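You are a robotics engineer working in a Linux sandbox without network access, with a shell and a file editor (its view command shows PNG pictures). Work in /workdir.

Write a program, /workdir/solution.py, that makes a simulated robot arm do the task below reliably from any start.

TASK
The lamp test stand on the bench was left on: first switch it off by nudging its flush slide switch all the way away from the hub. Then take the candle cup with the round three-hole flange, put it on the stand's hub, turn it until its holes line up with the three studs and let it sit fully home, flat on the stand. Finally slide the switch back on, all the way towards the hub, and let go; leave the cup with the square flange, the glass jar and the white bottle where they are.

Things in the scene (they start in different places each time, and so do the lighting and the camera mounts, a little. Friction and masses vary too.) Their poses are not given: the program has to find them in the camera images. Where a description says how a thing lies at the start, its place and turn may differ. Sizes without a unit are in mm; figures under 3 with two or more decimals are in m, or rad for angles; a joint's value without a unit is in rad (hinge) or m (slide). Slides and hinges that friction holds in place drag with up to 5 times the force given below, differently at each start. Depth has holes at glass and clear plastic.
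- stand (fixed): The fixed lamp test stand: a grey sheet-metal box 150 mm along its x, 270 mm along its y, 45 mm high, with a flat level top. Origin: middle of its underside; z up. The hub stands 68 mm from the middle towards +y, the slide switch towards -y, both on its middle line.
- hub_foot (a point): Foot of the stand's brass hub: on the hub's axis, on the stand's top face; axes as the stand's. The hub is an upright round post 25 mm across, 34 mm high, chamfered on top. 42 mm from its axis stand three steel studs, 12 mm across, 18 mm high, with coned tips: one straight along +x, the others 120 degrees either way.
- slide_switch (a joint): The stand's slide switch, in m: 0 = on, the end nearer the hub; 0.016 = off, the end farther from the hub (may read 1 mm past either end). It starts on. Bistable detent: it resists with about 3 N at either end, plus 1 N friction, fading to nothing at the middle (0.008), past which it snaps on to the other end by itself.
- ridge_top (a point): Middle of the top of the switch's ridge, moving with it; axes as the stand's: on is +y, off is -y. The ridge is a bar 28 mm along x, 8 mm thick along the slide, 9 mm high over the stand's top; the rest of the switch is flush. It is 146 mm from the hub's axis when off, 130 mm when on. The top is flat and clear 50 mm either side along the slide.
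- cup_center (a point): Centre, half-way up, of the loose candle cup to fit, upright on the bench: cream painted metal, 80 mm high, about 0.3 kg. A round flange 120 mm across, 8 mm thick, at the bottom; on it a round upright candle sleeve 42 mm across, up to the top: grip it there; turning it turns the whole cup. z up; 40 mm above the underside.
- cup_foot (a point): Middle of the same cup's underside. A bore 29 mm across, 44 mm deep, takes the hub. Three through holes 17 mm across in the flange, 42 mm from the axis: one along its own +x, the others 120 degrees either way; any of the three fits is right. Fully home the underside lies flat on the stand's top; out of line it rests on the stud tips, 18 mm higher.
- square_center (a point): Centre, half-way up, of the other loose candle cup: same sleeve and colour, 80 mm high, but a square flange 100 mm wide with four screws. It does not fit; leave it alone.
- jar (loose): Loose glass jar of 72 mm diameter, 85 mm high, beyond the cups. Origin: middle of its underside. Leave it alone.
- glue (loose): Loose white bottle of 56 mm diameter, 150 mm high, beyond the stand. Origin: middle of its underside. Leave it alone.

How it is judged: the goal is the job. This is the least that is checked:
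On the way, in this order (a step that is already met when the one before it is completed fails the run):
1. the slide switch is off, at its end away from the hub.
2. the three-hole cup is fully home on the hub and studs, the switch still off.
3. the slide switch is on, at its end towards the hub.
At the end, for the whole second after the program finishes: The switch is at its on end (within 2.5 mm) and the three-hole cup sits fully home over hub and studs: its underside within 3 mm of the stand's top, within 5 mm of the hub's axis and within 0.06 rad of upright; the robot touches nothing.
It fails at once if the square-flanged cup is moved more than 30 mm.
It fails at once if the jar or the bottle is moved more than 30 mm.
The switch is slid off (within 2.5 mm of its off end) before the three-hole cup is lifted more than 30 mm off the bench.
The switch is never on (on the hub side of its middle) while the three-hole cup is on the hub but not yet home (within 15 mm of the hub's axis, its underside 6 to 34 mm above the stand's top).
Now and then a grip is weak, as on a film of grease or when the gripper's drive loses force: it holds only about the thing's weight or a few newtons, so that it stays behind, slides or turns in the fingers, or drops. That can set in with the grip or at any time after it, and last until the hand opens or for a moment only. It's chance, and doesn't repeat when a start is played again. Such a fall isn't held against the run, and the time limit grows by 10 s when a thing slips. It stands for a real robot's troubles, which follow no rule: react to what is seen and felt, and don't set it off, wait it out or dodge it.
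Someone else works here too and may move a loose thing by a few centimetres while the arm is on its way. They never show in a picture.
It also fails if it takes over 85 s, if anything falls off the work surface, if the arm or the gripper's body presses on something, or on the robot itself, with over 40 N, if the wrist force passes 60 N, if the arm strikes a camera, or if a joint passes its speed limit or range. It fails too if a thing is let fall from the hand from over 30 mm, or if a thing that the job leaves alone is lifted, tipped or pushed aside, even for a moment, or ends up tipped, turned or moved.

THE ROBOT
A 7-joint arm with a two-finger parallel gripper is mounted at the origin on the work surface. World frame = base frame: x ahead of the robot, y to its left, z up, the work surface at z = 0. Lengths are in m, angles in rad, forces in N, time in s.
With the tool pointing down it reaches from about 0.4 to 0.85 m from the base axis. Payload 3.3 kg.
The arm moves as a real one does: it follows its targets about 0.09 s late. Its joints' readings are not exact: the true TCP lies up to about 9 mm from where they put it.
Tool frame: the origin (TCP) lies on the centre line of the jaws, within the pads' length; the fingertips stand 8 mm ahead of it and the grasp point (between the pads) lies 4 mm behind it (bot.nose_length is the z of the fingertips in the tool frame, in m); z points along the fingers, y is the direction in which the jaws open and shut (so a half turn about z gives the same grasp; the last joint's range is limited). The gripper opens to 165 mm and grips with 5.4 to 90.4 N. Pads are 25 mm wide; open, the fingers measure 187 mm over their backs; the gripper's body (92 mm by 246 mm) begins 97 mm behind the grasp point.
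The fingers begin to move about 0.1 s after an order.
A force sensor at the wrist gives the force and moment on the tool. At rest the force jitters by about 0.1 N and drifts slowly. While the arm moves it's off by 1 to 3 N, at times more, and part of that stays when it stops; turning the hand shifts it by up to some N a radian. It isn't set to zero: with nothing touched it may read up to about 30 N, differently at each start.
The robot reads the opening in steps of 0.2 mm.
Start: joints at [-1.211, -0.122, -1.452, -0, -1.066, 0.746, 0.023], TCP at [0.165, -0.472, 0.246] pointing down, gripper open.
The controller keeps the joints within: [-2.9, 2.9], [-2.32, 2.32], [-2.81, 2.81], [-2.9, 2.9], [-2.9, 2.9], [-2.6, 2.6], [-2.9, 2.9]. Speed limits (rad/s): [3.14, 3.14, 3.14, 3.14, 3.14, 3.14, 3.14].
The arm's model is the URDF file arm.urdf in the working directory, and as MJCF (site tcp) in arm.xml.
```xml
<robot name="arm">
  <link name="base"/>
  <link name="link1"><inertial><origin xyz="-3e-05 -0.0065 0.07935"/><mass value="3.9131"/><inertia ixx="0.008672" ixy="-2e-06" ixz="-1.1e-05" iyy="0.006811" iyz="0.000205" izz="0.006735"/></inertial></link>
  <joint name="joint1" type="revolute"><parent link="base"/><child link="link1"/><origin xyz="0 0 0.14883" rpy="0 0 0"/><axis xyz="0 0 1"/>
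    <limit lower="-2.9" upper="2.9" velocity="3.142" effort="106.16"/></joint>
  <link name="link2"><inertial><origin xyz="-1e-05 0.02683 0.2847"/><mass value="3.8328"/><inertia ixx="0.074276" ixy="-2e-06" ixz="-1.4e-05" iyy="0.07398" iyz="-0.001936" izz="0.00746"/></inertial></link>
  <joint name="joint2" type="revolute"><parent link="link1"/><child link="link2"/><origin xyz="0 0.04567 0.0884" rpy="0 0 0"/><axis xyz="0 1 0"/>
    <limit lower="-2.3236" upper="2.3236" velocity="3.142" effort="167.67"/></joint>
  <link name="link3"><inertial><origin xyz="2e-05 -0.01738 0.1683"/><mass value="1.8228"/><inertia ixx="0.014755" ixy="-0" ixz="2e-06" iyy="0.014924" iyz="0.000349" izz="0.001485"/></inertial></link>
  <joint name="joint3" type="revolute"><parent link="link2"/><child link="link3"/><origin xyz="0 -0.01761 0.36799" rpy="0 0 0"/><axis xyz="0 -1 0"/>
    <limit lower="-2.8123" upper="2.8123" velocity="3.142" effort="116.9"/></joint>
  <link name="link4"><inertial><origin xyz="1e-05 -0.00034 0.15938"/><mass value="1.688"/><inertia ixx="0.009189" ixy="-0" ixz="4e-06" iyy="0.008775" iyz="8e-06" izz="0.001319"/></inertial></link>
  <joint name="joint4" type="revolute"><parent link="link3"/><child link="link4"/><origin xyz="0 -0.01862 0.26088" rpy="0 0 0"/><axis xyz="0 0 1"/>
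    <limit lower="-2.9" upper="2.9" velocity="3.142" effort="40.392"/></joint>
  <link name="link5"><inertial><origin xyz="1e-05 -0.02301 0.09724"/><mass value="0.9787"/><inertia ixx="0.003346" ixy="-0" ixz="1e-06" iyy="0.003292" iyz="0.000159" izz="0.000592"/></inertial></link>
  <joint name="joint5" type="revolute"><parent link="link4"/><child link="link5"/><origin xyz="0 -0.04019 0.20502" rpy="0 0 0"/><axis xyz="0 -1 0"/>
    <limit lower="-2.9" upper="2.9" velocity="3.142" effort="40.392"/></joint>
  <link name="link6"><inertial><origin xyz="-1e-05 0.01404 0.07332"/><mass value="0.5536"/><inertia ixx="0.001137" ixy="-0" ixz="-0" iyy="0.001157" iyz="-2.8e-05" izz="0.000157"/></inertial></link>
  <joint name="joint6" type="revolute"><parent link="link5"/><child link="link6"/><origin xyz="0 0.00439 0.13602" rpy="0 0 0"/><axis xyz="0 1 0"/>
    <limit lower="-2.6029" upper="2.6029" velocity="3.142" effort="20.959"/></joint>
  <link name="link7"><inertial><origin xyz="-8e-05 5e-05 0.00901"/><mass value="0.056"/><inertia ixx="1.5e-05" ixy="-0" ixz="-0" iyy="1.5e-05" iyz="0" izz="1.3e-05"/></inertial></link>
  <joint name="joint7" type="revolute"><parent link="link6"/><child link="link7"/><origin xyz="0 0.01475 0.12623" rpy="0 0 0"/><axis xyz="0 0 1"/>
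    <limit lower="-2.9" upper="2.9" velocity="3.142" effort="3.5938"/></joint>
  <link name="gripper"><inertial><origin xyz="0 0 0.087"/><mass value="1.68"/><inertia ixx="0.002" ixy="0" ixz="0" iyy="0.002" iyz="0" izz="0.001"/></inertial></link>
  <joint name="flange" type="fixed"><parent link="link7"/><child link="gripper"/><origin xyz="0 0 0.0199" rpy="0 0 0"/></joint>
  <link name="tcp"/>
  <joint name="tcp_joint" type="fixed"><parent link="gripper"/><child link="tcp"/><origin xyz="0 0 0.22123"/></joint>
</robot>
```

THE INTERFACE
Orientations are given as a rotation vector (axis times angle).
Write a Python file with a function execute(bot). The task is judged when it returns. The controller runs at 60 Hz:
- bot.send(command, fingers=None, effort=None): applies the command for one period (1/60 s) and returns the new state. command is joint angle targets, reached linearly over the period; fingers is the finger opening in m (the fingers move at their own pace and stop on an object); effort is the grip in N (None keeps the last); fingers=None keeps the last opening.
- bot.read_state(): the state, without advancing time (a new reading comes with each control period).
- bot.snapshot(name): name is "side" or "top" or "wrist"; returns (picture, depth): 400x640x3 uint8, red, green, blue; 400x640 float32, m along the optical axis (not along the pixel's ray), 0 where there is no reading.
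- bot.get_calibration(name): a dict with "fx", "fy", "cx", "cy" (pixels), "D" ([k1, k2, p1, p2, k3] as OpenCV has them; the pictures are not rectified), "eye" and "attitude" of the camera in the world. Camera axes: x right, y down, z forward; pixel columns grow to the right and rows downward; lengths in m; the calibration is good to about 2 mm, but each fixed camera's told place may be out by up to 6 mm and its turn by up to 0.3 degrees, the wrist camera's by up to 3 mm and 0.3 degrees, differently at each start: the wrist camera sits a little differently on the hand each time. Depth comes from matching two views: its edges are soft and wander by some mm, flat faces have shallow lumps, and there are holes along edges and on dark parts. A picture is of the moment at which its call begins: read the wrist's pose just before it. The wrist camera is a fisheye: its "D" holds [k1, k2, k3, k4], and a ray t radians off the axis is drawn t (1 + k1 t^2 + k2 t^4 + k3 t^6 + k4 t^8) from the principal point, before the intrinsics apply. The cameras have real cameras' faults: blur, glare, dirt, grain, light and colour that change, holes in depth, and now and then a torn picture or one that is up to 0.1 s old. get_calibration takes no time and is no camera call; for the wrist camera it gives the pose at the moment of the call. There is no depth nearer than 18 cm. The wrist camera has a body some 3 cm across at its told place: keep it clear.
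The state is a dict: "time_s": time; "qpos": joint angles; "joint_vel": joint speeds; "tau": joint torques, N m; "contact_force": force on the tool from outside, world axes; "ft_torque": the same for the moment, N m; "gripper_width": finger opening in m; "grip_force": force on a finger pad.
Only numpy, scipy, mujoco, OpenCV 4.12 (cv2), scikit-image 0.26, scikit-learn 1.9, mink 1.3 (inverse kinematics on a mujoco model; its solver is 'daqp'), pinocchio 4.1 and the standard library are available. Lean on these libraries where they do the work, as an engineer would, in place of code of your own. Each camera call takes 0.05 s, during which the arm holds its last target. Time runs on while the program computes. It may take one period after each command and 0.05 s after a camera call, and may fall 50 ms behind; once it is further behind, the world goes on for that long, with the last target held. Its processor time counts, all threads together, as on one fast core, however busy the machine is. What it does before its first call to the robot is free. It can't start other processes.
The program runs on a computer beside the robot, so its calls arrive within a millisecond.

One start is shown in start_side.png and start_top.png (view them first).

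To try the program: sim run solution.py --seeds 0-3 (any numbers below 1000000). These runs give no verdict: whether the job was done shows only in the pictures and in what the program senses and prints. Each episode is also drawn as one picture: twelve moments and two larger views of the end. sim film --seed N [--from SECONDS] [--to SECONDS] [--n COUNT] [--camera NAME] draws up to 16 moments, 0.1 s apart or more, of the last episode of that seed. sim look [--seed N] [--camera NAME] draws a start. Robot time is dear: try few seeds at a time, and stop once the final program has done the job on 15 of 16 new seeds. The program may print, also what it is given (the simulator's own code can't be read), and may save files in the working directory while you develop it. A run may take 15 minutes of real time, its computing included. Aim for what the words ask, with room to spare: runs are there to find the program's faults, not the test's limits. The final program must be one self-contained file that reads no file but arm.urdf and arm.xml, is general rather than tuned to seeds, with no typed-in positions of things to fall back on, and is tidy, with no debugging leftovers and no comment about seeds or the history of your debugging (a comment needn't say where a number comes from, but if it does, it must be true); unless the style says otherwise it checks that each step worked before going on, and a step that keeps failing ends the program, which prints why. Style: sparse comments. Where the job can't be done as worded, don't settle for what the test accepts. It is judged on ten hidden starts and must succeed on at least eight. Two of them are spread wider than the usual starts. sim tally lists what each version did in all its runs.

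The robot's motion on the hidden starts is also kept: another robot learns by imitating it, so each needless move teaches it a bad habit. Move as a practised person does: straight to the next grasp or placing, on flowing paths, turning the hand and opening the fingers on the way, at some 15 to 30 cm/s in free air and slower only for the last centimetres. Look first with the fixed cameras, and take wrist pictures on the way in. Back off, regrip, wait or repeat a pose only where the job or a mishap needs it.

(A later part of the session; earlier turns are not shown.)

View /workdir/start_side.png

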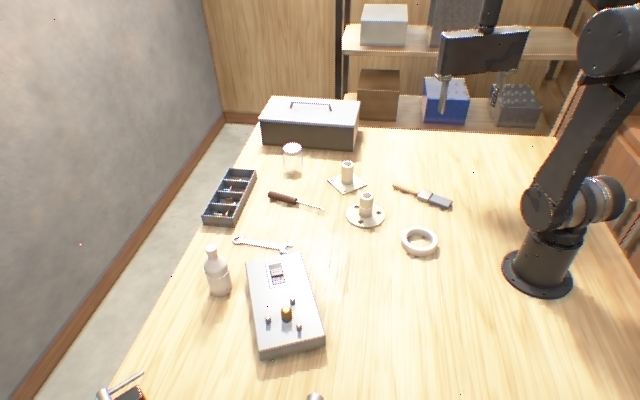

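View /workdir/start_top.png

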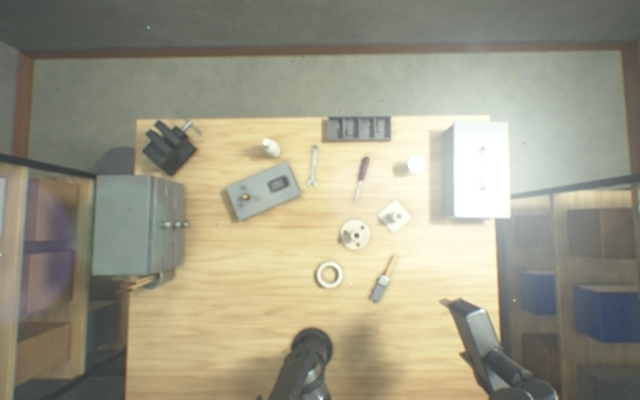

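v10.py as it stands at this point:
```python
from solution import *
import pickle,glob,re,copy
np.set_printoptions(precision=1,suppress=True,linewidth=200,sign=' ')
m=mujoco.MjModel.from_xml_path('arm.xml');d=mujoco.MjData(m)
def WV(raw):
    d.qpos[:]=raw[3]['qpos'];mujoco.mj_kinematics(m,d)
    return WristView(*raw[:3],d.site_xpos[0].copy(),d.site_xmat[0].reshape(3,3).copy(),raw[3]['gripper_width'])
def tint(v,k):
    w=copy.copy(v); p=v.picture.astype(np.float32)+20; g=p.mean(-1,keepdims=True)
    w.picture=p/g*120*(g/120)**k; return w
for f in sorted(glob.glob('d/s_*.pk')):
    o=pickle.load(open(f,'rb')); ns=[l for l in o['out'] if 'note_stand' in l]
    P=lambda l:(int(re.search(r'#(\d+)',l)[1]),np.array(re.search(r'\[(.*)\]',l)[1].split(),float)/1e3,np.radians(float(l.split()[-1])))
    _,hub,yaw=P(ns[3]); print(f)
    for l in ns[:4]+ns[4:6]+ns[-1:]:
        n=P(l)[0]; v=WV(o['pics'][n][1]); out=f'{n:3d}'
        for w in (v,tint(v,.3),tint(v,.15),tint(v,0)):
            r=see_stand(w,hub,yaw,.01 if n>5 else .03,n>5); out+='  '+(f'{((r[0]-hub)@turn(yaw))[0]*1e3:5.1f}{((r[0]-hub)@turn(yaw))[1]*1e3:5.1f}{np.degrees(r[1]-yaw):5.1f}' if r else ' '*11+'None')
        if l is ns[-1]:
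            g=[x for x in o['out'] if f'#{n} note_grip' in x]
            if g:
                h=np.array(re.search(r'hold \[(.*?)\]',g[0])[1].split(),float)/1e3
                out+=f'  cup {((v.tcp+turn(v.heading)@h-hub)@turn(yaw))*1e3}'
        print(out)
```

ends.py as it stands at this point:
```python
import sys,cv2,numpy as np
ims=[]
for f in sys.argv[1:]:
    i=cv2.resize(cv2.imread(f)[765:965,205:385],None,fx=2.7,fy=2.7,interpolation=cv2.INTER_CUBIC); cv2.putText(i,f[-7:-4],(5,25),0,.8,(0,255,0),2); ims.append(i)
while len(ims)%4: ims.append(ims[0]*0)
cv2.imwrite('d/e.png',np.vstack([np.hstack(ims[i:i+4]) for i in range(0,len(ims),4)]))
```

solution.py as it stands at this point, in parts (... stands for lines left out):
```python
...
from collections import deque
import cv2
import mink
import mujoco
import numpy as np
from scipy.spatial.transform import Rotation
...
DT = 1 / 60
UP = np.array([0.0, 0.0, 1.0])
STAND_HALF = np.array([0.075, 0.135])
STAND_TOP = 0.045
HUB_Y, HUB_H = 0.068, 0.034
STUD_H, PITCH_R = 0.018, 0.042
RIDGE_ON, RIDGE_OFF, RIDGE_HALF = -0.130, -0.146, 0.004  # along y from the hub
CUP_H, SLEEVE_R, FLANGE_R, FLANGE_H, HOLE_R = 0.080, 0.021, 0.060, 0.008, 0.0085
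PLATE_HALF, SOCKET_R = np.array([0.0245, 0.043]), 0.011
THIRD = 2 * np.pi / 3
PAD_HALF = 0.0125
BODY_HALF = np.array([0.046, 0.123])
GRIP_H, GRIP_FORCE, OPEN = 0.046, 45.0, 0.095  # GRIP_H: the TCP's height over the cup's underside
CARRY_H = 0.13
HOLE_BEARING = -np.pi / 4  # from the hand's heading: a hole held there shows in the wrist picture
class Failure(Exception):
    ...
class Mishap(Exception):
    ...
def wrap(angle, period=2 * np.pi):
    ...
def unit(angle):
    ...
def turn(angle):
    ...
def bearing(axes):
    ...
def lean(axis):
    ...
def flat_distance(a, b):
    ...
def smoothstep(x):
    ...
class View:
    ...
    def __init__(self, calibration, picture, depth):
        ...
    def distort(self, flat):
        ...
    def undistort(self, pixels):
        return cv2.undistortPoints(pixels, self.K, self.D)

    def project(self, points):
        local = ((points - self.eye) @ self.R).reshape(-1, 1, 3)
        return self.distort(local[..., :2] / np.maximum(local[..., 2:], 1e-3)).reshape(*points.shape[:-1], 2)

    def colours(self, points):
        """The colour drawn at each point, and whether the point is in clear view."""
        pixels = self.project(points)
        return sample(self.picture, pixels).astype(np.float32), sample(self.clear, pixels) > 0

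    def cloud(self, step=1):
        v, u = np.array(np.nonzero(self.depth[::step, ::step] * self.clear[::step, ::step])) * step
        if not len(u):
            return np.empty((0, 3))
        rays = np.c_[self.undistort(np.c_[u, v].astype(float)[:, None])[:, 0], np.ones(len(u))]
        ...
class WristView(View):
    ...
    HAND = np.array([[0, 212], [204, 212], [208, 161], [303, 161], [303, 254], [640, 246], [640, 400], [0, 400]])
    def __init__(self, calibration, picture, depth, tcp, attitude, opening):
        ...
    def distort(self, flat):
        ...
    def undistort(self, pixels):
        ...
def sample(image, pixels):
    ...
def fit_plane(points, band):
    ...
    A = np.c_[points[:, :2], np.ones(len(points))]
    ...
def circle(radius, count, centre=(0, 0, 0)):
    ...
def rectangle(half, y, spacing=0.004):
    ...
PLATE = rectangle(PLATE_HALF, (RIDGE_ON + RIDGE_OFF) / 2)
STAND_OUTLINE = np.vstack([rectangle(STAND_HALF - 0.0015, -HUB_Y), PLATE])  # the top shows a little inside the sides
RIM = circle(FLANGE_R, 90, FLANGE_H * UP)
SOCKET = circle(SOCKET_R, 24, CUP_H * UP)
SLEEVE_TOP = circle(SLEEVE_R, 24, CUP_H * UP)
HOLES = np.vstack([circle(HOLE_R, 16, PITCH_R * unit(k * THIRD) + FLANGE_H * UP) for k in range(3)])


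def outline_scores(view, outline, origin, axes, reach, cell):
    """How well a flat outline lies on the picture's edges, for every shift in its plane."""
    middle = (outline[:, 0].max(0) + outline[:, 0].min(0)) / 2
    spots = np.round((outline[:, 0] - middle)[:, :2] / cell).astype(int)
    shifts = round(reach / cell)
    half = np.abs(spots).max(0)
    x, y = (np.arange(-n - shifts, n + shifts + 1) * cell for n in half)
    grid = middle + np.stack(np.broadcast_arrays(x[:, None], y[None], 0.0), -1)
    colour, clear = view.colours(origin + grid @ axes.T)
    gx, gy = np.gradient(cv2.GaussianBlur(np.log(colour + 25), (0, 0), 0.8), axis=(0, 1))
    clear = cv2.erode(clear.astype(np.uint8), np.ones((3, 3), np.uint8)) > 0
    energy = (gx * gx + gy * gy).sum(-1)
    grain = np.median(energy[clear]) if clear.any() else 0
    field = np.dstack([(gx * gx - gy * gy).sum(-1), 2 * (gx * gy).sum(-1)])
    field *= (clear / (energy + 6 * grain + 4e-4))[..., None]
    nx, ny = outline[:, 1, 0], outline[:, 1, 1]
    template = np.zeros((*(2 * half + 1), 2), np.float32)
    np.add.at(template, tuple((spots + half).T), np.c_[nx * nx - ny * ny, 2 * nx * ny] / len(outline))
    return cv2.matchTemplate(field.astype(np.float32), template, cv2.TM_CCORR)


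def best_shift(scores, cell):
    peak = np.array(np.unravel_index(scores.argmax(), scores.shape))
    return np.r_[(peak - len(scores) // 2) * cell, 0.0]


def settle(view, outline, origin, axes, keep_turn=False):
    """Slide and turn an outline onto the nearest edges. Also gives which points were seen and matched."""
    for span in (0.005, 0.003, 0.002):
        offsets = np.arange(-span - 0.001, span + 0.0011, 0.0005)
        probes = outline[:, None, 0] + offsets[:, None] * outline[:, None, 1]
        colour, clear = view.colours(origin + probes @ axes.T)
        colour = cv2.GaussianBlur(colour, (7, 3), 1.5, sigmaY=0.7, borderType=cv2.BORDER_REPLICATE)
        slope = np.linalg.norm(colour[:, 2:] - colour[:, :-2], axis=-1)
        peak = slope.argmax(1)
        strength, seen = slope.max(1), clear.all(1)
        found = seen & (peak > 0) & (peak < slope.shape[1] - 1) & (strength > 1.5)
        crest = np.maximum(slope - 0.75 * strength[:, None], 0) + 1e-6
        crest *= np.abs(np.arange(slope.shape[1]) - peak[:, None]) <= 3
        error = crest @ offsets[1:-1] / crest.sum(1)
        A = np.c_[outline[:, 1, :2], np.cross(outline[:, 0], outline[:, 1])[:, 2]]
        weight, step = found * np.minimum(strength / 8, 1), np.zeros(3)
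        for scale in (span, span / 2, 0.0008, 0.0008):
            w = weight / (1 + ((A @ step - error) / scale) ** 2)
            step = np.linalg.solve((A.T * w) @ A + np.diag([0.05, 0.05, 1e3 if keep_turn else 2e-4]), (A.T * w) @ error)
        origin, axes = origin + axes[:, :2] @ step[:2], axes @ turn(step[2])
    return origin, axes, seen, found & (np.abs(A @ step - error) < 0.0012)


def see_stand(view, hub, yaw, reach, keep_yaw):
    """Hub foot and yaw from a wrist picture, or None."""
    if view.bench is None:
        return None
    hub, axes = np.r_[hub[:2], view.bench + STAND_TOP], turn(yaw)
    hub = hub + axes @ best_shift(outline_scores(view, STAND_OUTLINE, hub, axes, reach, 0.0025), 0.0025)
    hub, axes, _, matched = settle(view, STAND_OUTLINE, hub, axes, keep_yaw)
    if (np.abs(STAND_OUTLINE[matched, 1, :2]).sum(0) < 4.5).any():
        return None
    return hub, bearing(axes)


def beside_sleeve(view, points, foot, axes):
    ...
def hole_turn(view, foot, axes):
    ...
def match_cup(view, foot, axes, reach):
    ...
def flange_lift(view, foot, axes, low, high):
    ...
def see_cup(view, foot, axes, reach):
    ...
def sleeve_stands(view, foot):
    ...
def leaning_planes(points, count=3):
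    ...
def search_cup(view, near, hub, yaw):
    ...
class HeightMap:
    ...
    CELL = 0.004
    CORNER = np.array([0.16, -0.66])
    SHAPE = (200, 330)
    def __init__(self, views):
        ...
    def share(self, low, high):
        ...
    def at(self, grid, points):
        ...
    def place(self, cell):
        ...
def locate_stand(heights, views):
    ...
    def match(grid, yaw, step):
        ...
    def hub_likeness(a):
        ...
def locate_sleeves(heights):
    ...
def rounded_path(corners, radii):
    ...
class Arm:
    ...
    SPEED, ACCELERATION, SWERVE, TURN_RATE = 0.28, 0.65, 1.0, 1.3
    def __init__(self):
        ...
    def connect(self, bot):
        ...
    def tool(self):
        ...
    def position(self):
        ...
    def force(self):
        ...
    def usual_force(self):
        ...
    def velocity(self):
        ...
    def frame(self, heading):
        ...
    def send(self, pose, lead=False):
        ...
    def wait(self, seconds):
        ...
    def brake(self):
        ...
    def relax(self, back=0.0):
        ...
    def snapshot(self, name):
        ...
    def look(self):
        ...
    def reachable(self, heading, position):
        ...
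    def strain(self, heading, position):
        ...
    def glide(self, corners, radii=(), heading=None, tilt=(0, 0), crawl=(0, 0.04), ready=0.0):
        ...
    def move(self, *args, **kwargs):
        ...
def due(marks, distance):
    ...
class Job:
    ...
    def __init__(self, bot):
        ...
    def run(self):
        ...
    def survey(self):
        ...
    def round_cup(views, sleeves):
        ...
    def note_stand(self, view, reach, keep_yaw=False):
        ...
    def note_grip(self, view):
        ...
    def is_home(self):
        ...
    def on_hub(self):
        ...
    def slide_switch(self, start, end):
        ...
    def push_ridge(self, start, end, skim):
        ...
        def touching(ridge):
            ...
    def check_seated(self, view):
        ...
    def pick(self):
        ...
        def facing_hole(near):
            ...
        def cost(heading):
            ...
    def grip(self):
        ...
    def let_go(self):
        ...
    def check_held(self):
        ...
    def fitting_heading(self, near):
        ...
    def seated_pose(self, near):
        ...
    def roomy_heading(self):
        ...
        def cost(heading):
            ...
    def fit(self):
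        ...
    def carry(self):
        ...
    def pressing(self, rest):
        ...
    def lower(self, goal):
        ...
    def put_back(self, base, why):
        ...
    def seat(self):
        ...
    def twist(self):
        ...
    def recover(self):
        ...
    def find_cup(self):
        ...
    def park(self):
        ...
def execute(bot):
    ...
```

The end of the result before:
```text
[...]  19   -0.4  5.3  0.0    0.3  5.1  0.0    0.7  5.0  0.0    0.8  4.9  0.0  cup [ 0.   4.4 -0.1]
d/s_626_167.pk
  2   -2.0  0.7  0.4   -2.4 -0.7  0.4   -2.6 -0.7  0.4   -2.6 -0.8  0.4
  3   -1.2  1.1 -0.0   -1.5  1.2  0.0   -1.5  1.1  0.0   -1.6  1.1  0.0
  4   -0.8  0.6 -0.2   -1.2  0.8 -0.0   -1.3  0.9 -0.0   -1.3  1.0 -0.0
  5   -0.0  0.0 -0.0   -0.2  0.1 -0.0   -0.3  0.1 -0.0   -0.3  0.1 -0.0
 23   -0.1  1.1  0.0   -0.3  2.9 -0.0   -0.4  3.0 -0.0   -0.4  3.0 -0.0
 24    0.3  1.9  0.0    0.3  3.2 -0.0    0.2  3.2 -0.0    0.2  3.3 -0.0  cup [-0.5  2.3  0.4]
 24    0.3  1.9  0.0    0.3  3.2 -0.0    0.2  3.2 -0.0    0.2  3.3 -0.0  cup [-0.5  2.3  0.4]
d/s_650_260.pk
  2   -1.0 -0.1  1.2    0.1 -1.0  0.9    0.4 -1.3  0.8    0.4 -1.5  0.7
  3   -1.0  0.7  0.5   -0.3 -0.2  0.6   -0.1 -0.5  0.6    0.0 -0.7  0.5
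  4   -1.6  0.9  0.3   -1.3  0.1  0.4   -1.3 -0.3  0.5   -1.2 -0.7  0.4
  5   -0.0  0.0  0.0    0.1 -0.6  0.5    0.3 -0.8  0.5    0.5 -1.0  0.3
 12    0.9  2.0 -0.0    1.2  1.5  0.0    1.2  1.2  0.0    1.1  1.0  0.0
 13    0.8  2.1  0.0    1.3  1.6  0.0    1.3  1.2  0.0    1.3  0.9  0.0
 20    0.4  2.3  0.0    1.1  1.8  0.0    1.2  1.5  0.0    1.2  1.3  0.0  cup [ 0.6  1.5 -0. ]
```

```bash
cd /workdir; python - <<'E'
s=open('solution.py').read()
def R(a,b):
    global s
    assert s.count(a)==1,a
    s=s.replace(a,b)
R('''    def colours(self, points):
        """The colour drawn at each point, and whether the point is in clear view."""
        pixels = self.project(points)
        return sample(self.picture, pixels).astype(np.float32), sample(self.clear, pixels) > 0
''','''    def colours(self, points, by_hue=False):
        """The colour drawn at each point, and whether it is in clear view. `by_hue` plays shadows down."""
        pixels = self.project(points)
        colour = sample(self.picture, pixels).astype(np.float32)
        if by_hue:
            colour = (colour + 20) * (120 / (colour.mean(-1, keepdims=True) + 20)) ** 0.8
        return colour, sample(self.clear, pixels) > 0
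''')
R("def outline_scores(view, outline, origin, axes, reach, cell):","def outline_scores(view, outline, origin, axes, reach, cell, by_hue=False):")
R("view.colours(origin + grid @ axes.T)","view.colours(origin + grid @ axes.T, by_hue)")
R("keep_turn=False):","keep_turn=False, by_hue=False):")
R("view.colours(origin + probes @ axes.T)\n        colour = cv2","view.colours(origin + probes @ axes.T, by_hue)\n        colour = cv2")
R('''    hub = hub + axes @ best_shift(outline_scores(view, STAND_OUTLINE, hub, axes, reach, 0.0025), 0.0025)
''','''    scores = outline_scores(view, STAND_OUTLINE, hub, axes, reach, 0.0025, by_hue=True)
    hub = hub + axes @ best_shift(scores, 0.0025)
''')
R("hub, axes, keep_yaw)\n    if","hub, axes, keep_yaw, by_hue=True)\n    if")
open('solution.py','w').write(s)
E
sed -i 's/for w in (v,tint.*/for w in (v,):/' v10.py; python v10.py | grep -A8 568_293; sim run solution.py --seeds 200-207 | tee d/out.txt | grep -v drawn; python ends.py $(grep -o '/workdir/pics/.*png' d/out.txt)
```

View /workdir/d/e.png

```text
d/s_568_293.pk
  2   -1.5 -2.7  0.2
  3   -1.0 -0.7 -0.3
  4   -1.3 -0.1 -0.3
  5   -0.0 -0.5 -0.3
 12   -0.8  1.8 -0.0
 13   -0.4  1.9 -0.0
 18   -0.2  2.0 -0.0  cup [-0.9  1.9  0.1]
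d/s_595_268.pk
seed 200: ran (18.55 s, 0.23 s of it while the program computed)
  peaks (forces smoothed over 0.04 s; joint_speed as a share of its limit): {'wrist_N': 21.69, 'joint_speed': 0.36}
seed 201: ran (16.9 s, 0.13 s of it while the program computed)
  peaks (forces smoothed over 0.04 s; joint_speed as a share of its limit): {'wrist_N': 22.95, 'joint_speed': 0.4}
seed 202: ran (17.03 s, 0.2 s of it while the program computed)
  peaks (forces smoothed over 0.04 s; joint_speed as a share of its limit): {'wrist_N': 21.12, 'joint_speed': 0.42}
seed 203: ran (18.22 s, 0.25 s of it while the program computed)
  peaks (forces smoothed over 0.04 s; joint_speed as a share of its limit): {'wrist_N': 18.92, 'joint_speed': 0.37}; upsets: ['candle_cup was moved 23 mm at 7.1 s']
seed 204: ran (18.37 s, 0.2 s of it while the program computed)
  peaks (forces smoothed over 0.04 s; joint_speed as a share of its limit): {'wrist_N': 19.36, 'joint_speed': 0.34}
seed 205: ran (16.82 s, 0.19 s of it while the program computed)
  peaks (forces smoothed over 0.04 s; joint_speed as a share of its limit): {'wrist_N': 19.5, 'joint_speed': 0.38}; upsets: ['candle_cup was moved 21 mm at 5.9 s']
seed 206: ran (16.58 s, 0.2 s of it while the program computed)
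  peaks (forces smoothed over 0.04 s; joint_speed as a share of its limit): {'wrist_N': 20.12, 'joint_speed': 0.38}; upsets: ['candle_cup was moved 22 mm at 6.3 s']
seed 207: ran (17.55 s, 0.18 s of it while the program computed)
  peaks (forces smoothed over 0.04 s; joint_speed as a share of its limit): {'wrist_N': 22.23, 'joint_speed': 0.42}; upsets: ['candle_cup was moved 16 mm at 6.0 s']
8 run
```

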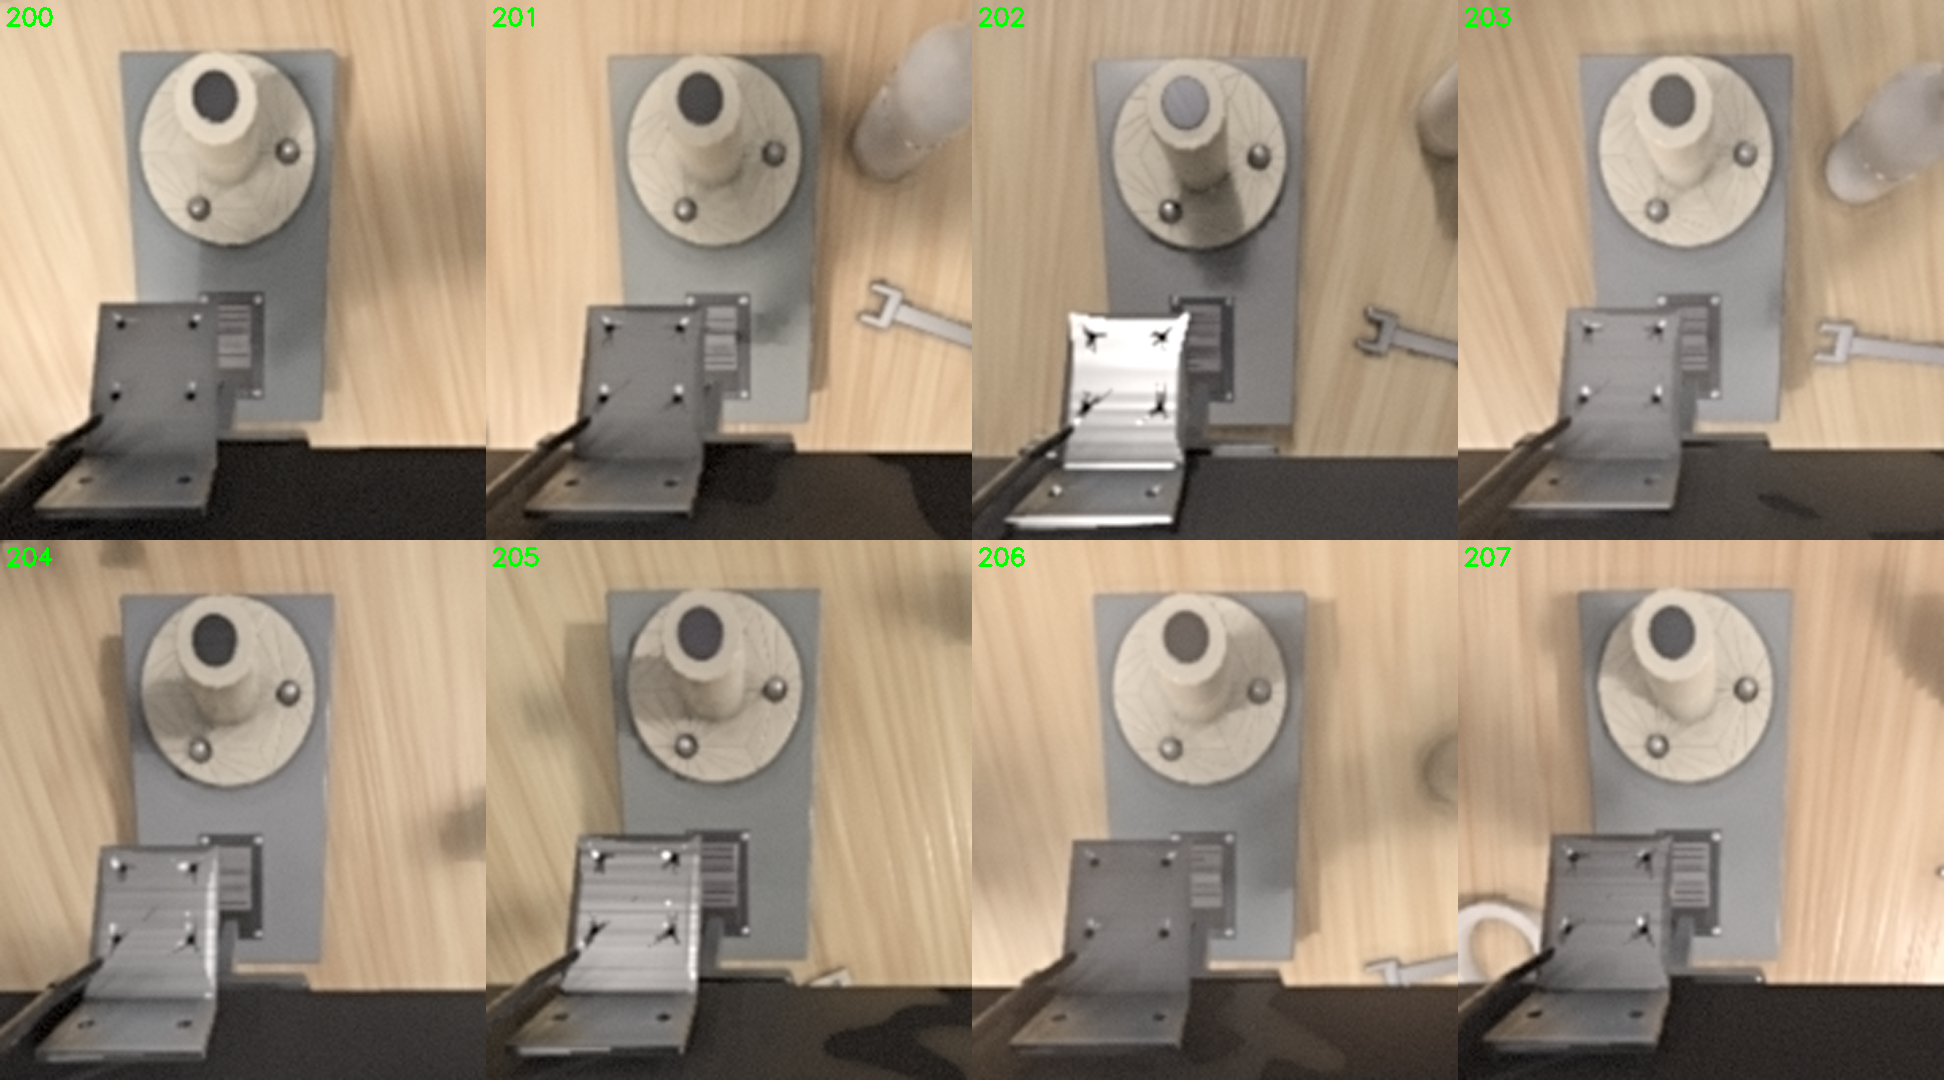

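```bash
cd /workdir; sim run solution.py --seeds 208-215 | tee d/out.txt | grep -v drawn; python ends.py $(grep -o '/workdir/pics/.*png' d/out.txt); cp $(grep -o '/workdir/pics/.*png' d/out.txt | head -1) d/f.png; sim tally
```

View /workdir/d/e.png

View /workdir/d/f.png

```text
seed 208: ran (18.41 s, 0.23 s of it while the program computed)
  peaks (forces smoothed over 0.04 s; joint_speed as a share of its limit): {'wrist_N': 22.66, 'joint_speed': 0.39}
seed 209: ran (17.61 s, 0.17 s of it while the program computed)
  peaks (forces smoothed over 0.04 s; joint_speed as a share of its limit): {'wrist_N': 19.75, 'joint_speed': 0.35}
seed 210: ran (16.67 s, 0.12 s of it while the program computed)
  peaks (forces smoothed over 0.04 s; joint_speed as a share of its limit): {'wrist_N': 25.6, 'joint_speed': 0.44}; upsets: ['candle_cup was moved 23 mm at 5.8 s']
seed 211: ran (15.68 s, 0.22 s of it while the program computed)
  peaks (forces smoothed over 0.04 s; joint_speed as a share of its limit): {'wrist_N': 20.53, 'joint_speed': 0.42}; upsets: ['candle_cup was moved 22 mm at 5.5 s']
seed 212: ran (15.47 s, 0.12 s of it while the program computed)
  peaks (forces smoothed over 0.04 s; joint_speed as a share of its limit): {'wrist_N': 23.06, 'joint_speed': 0.42}
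seed 213: ran (18.57 s, 0.21 s of it while the program computed)
  peaks (forces smoothed over 0.04 s; joint_speed as a share of its limit): {'wrist_N': 20.71, 'joint_speed': 0.38}
seed 214: ran (17.16 s, 0.17 s of it while the program computed)
  peaks (forces smoothed over 0.04 s; joint_speed as a share of its limit): {'wrist_N': 21.73, 'joint_speed': 0.44}; upsets: ['candle_cup was moved 24 mm at 6.1 s']
seed 215: ran (21.07 s, 0.24 s of it while the program computed)
  peaks (forces smoothed over 0.04 s; joint_speed as a share of its limit): {'wrist_N': 21.57, 'joint_speed': 0.46}; upsets: ['candle_cup was moved 25 mm at 1.8 s']
  printed:
    10.0 s: the cup slid in the fingers
8 run
version 1, grab.py: 6 runs, on seeds 0-5; peak wrist force 0 N, highest fall 0 mm, largest shift of a thing to be left alone 0 mm
version 2, proto.py: 2 runs, on seeds 6-7; peak wrist force 31 N, highest fall 0 mm, largest shift of a thing to be left alone 0 mm
version 3, dev.py: 2 runs, on seeds 0-1; peak wrist force 21 N, highest fall 0 mm, largest shift of a thing to be left alone 0 mm
version 4, dev.py: 6 runs, on seeds 2-7; peak wrist force 23 N, highest fall 0 mm, largest shift of a thing to be left alone 0 mm
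version 5, inject.py: 5 runs, on seeds 0-1,3-5; peak wrist force 23 N, highest fall 87 mm, largest shift of a thing to be left alone 4 mm
version 6, inject.py: 5 runs, on seeds 2-4,6-7; peak wrist force 51 N, highest fall 66 mm, largest shift of a thing to be left alone 4 mm
version 7, inject.py: 5 runs, on seeds 3-7; peak wrist force 65 N, highest fall 50 mm, largest shift of a thing to be left alone 14 mm
version 8, inject.py: 2 runs, on seeds 3,7; peak wrist force 22 N, highest fall 48 mm, largest shift of a thing to be left alone 13 mm
version 9, solution.py: 8 runs, on seeds 100-107; peak wrist force 24 N, highest fall 0 mm, largest shift of a thing to be left alone 0 mm
version 10, dev.py: 1 runs, on seeds 106; peak wrist force 23 N, highest fall 0 mm, largest shift of a thing to be left alone 0 mm
version 11, solution.py as it stands: 16 runs, on seeds 200-215; peak wrist force 26 N, highest fall 0 mm, largest shift of a thing to be left alone 0 mm
```

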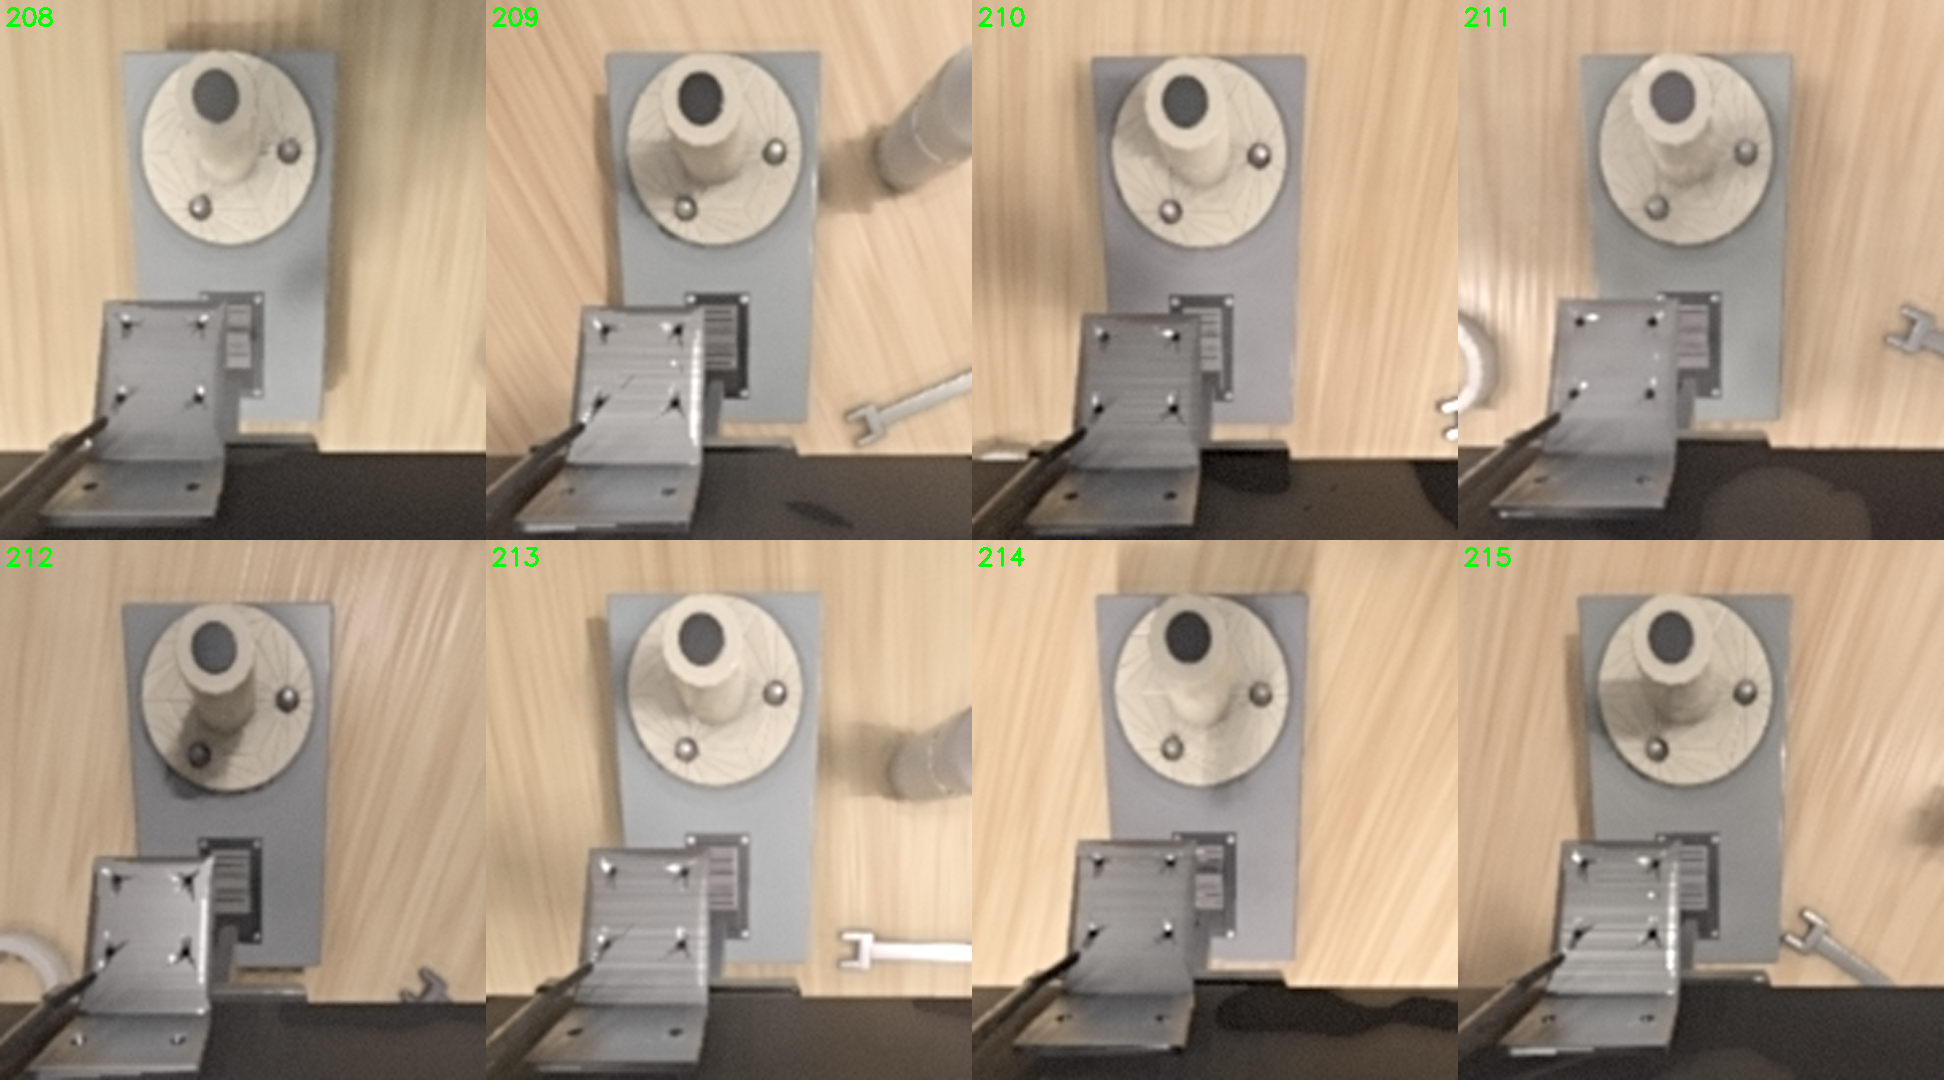

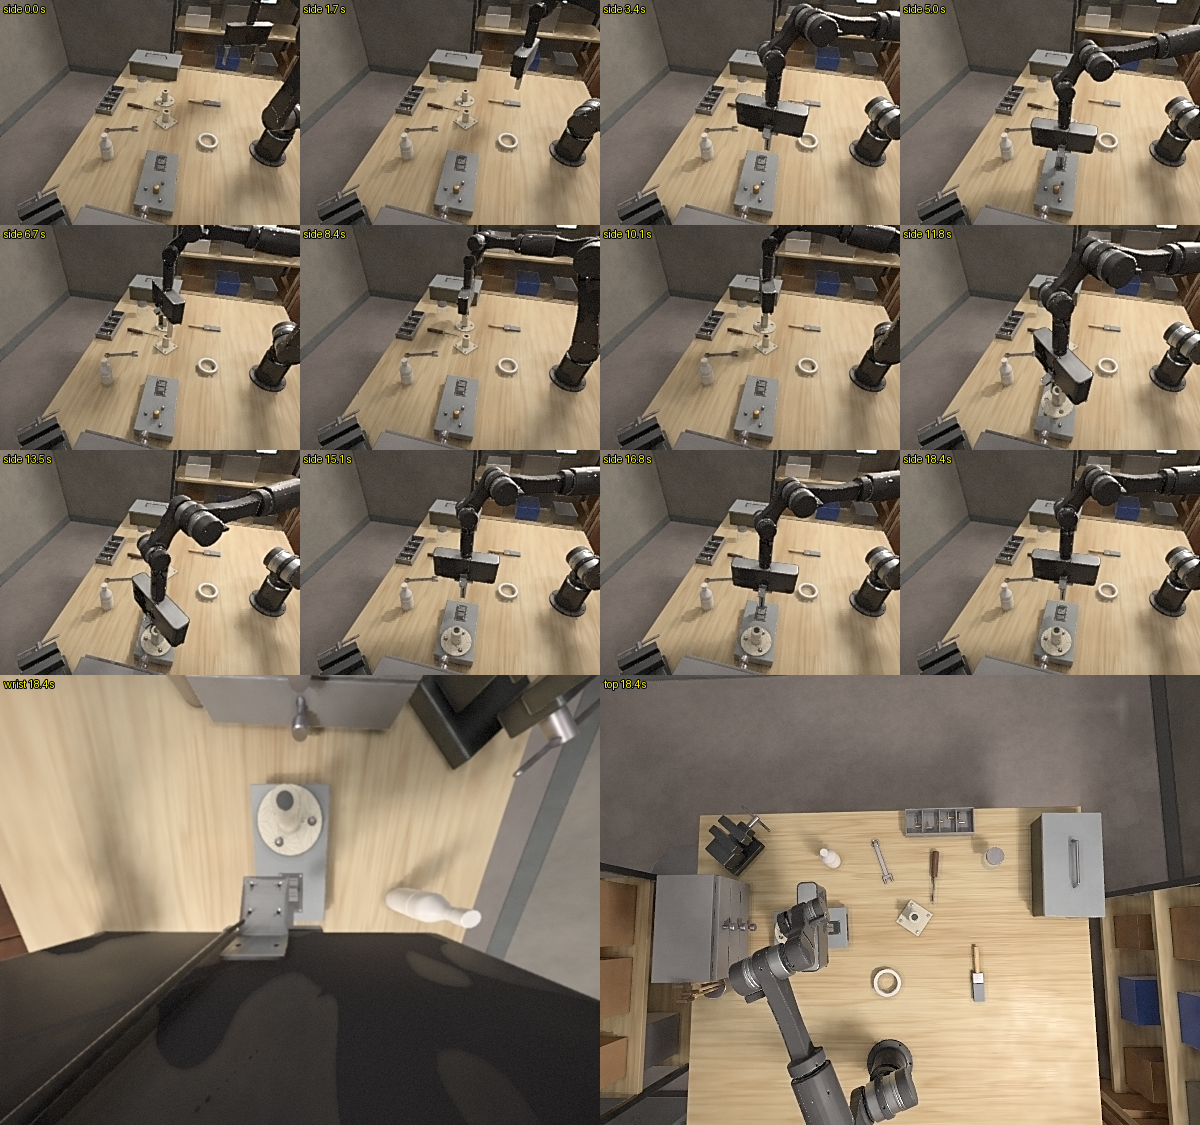

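```bash
cd /workdir; grep -n -i -E "seed|debug|DBG|pickle|open\(" solution.py; grep -n "print(" solution.py; wc -l solution.py; rm -rf d __pycache__ p_*.py v[0-9]*.py grab.py proto.py dev.py dev_tail.py inj.py inject.py plot.py sheet.py ends.py; ls; sim tally | tail -1
```

```text
630:                print(f"{self.arm.state['time_s']:.1f} s: {mishap}")
697:            print(f"{self.arm.state['time_s']:.1f} s: the switch's end stop was not felt where it should be")
829:            print(f"{arm.state['time_s']:.1f} s: the grip is weak, gripping again")
949:            print(f"{arm.state['time_s']:.1f} s: the cup stopped {1000 * gap:.0f} mm short of home")
1031:        print(f"stopped: {failure}")
1031 solution.py
arm.urdf
arm.xml
pics
solution.py
start_side.png
start_top.png
version 11, solution.py as it stands: 16 runs, on seeds 200-215; peak wrist force 26 N, highest fall 0 mm, largest shift of a thing to be left alone 0 mm
```

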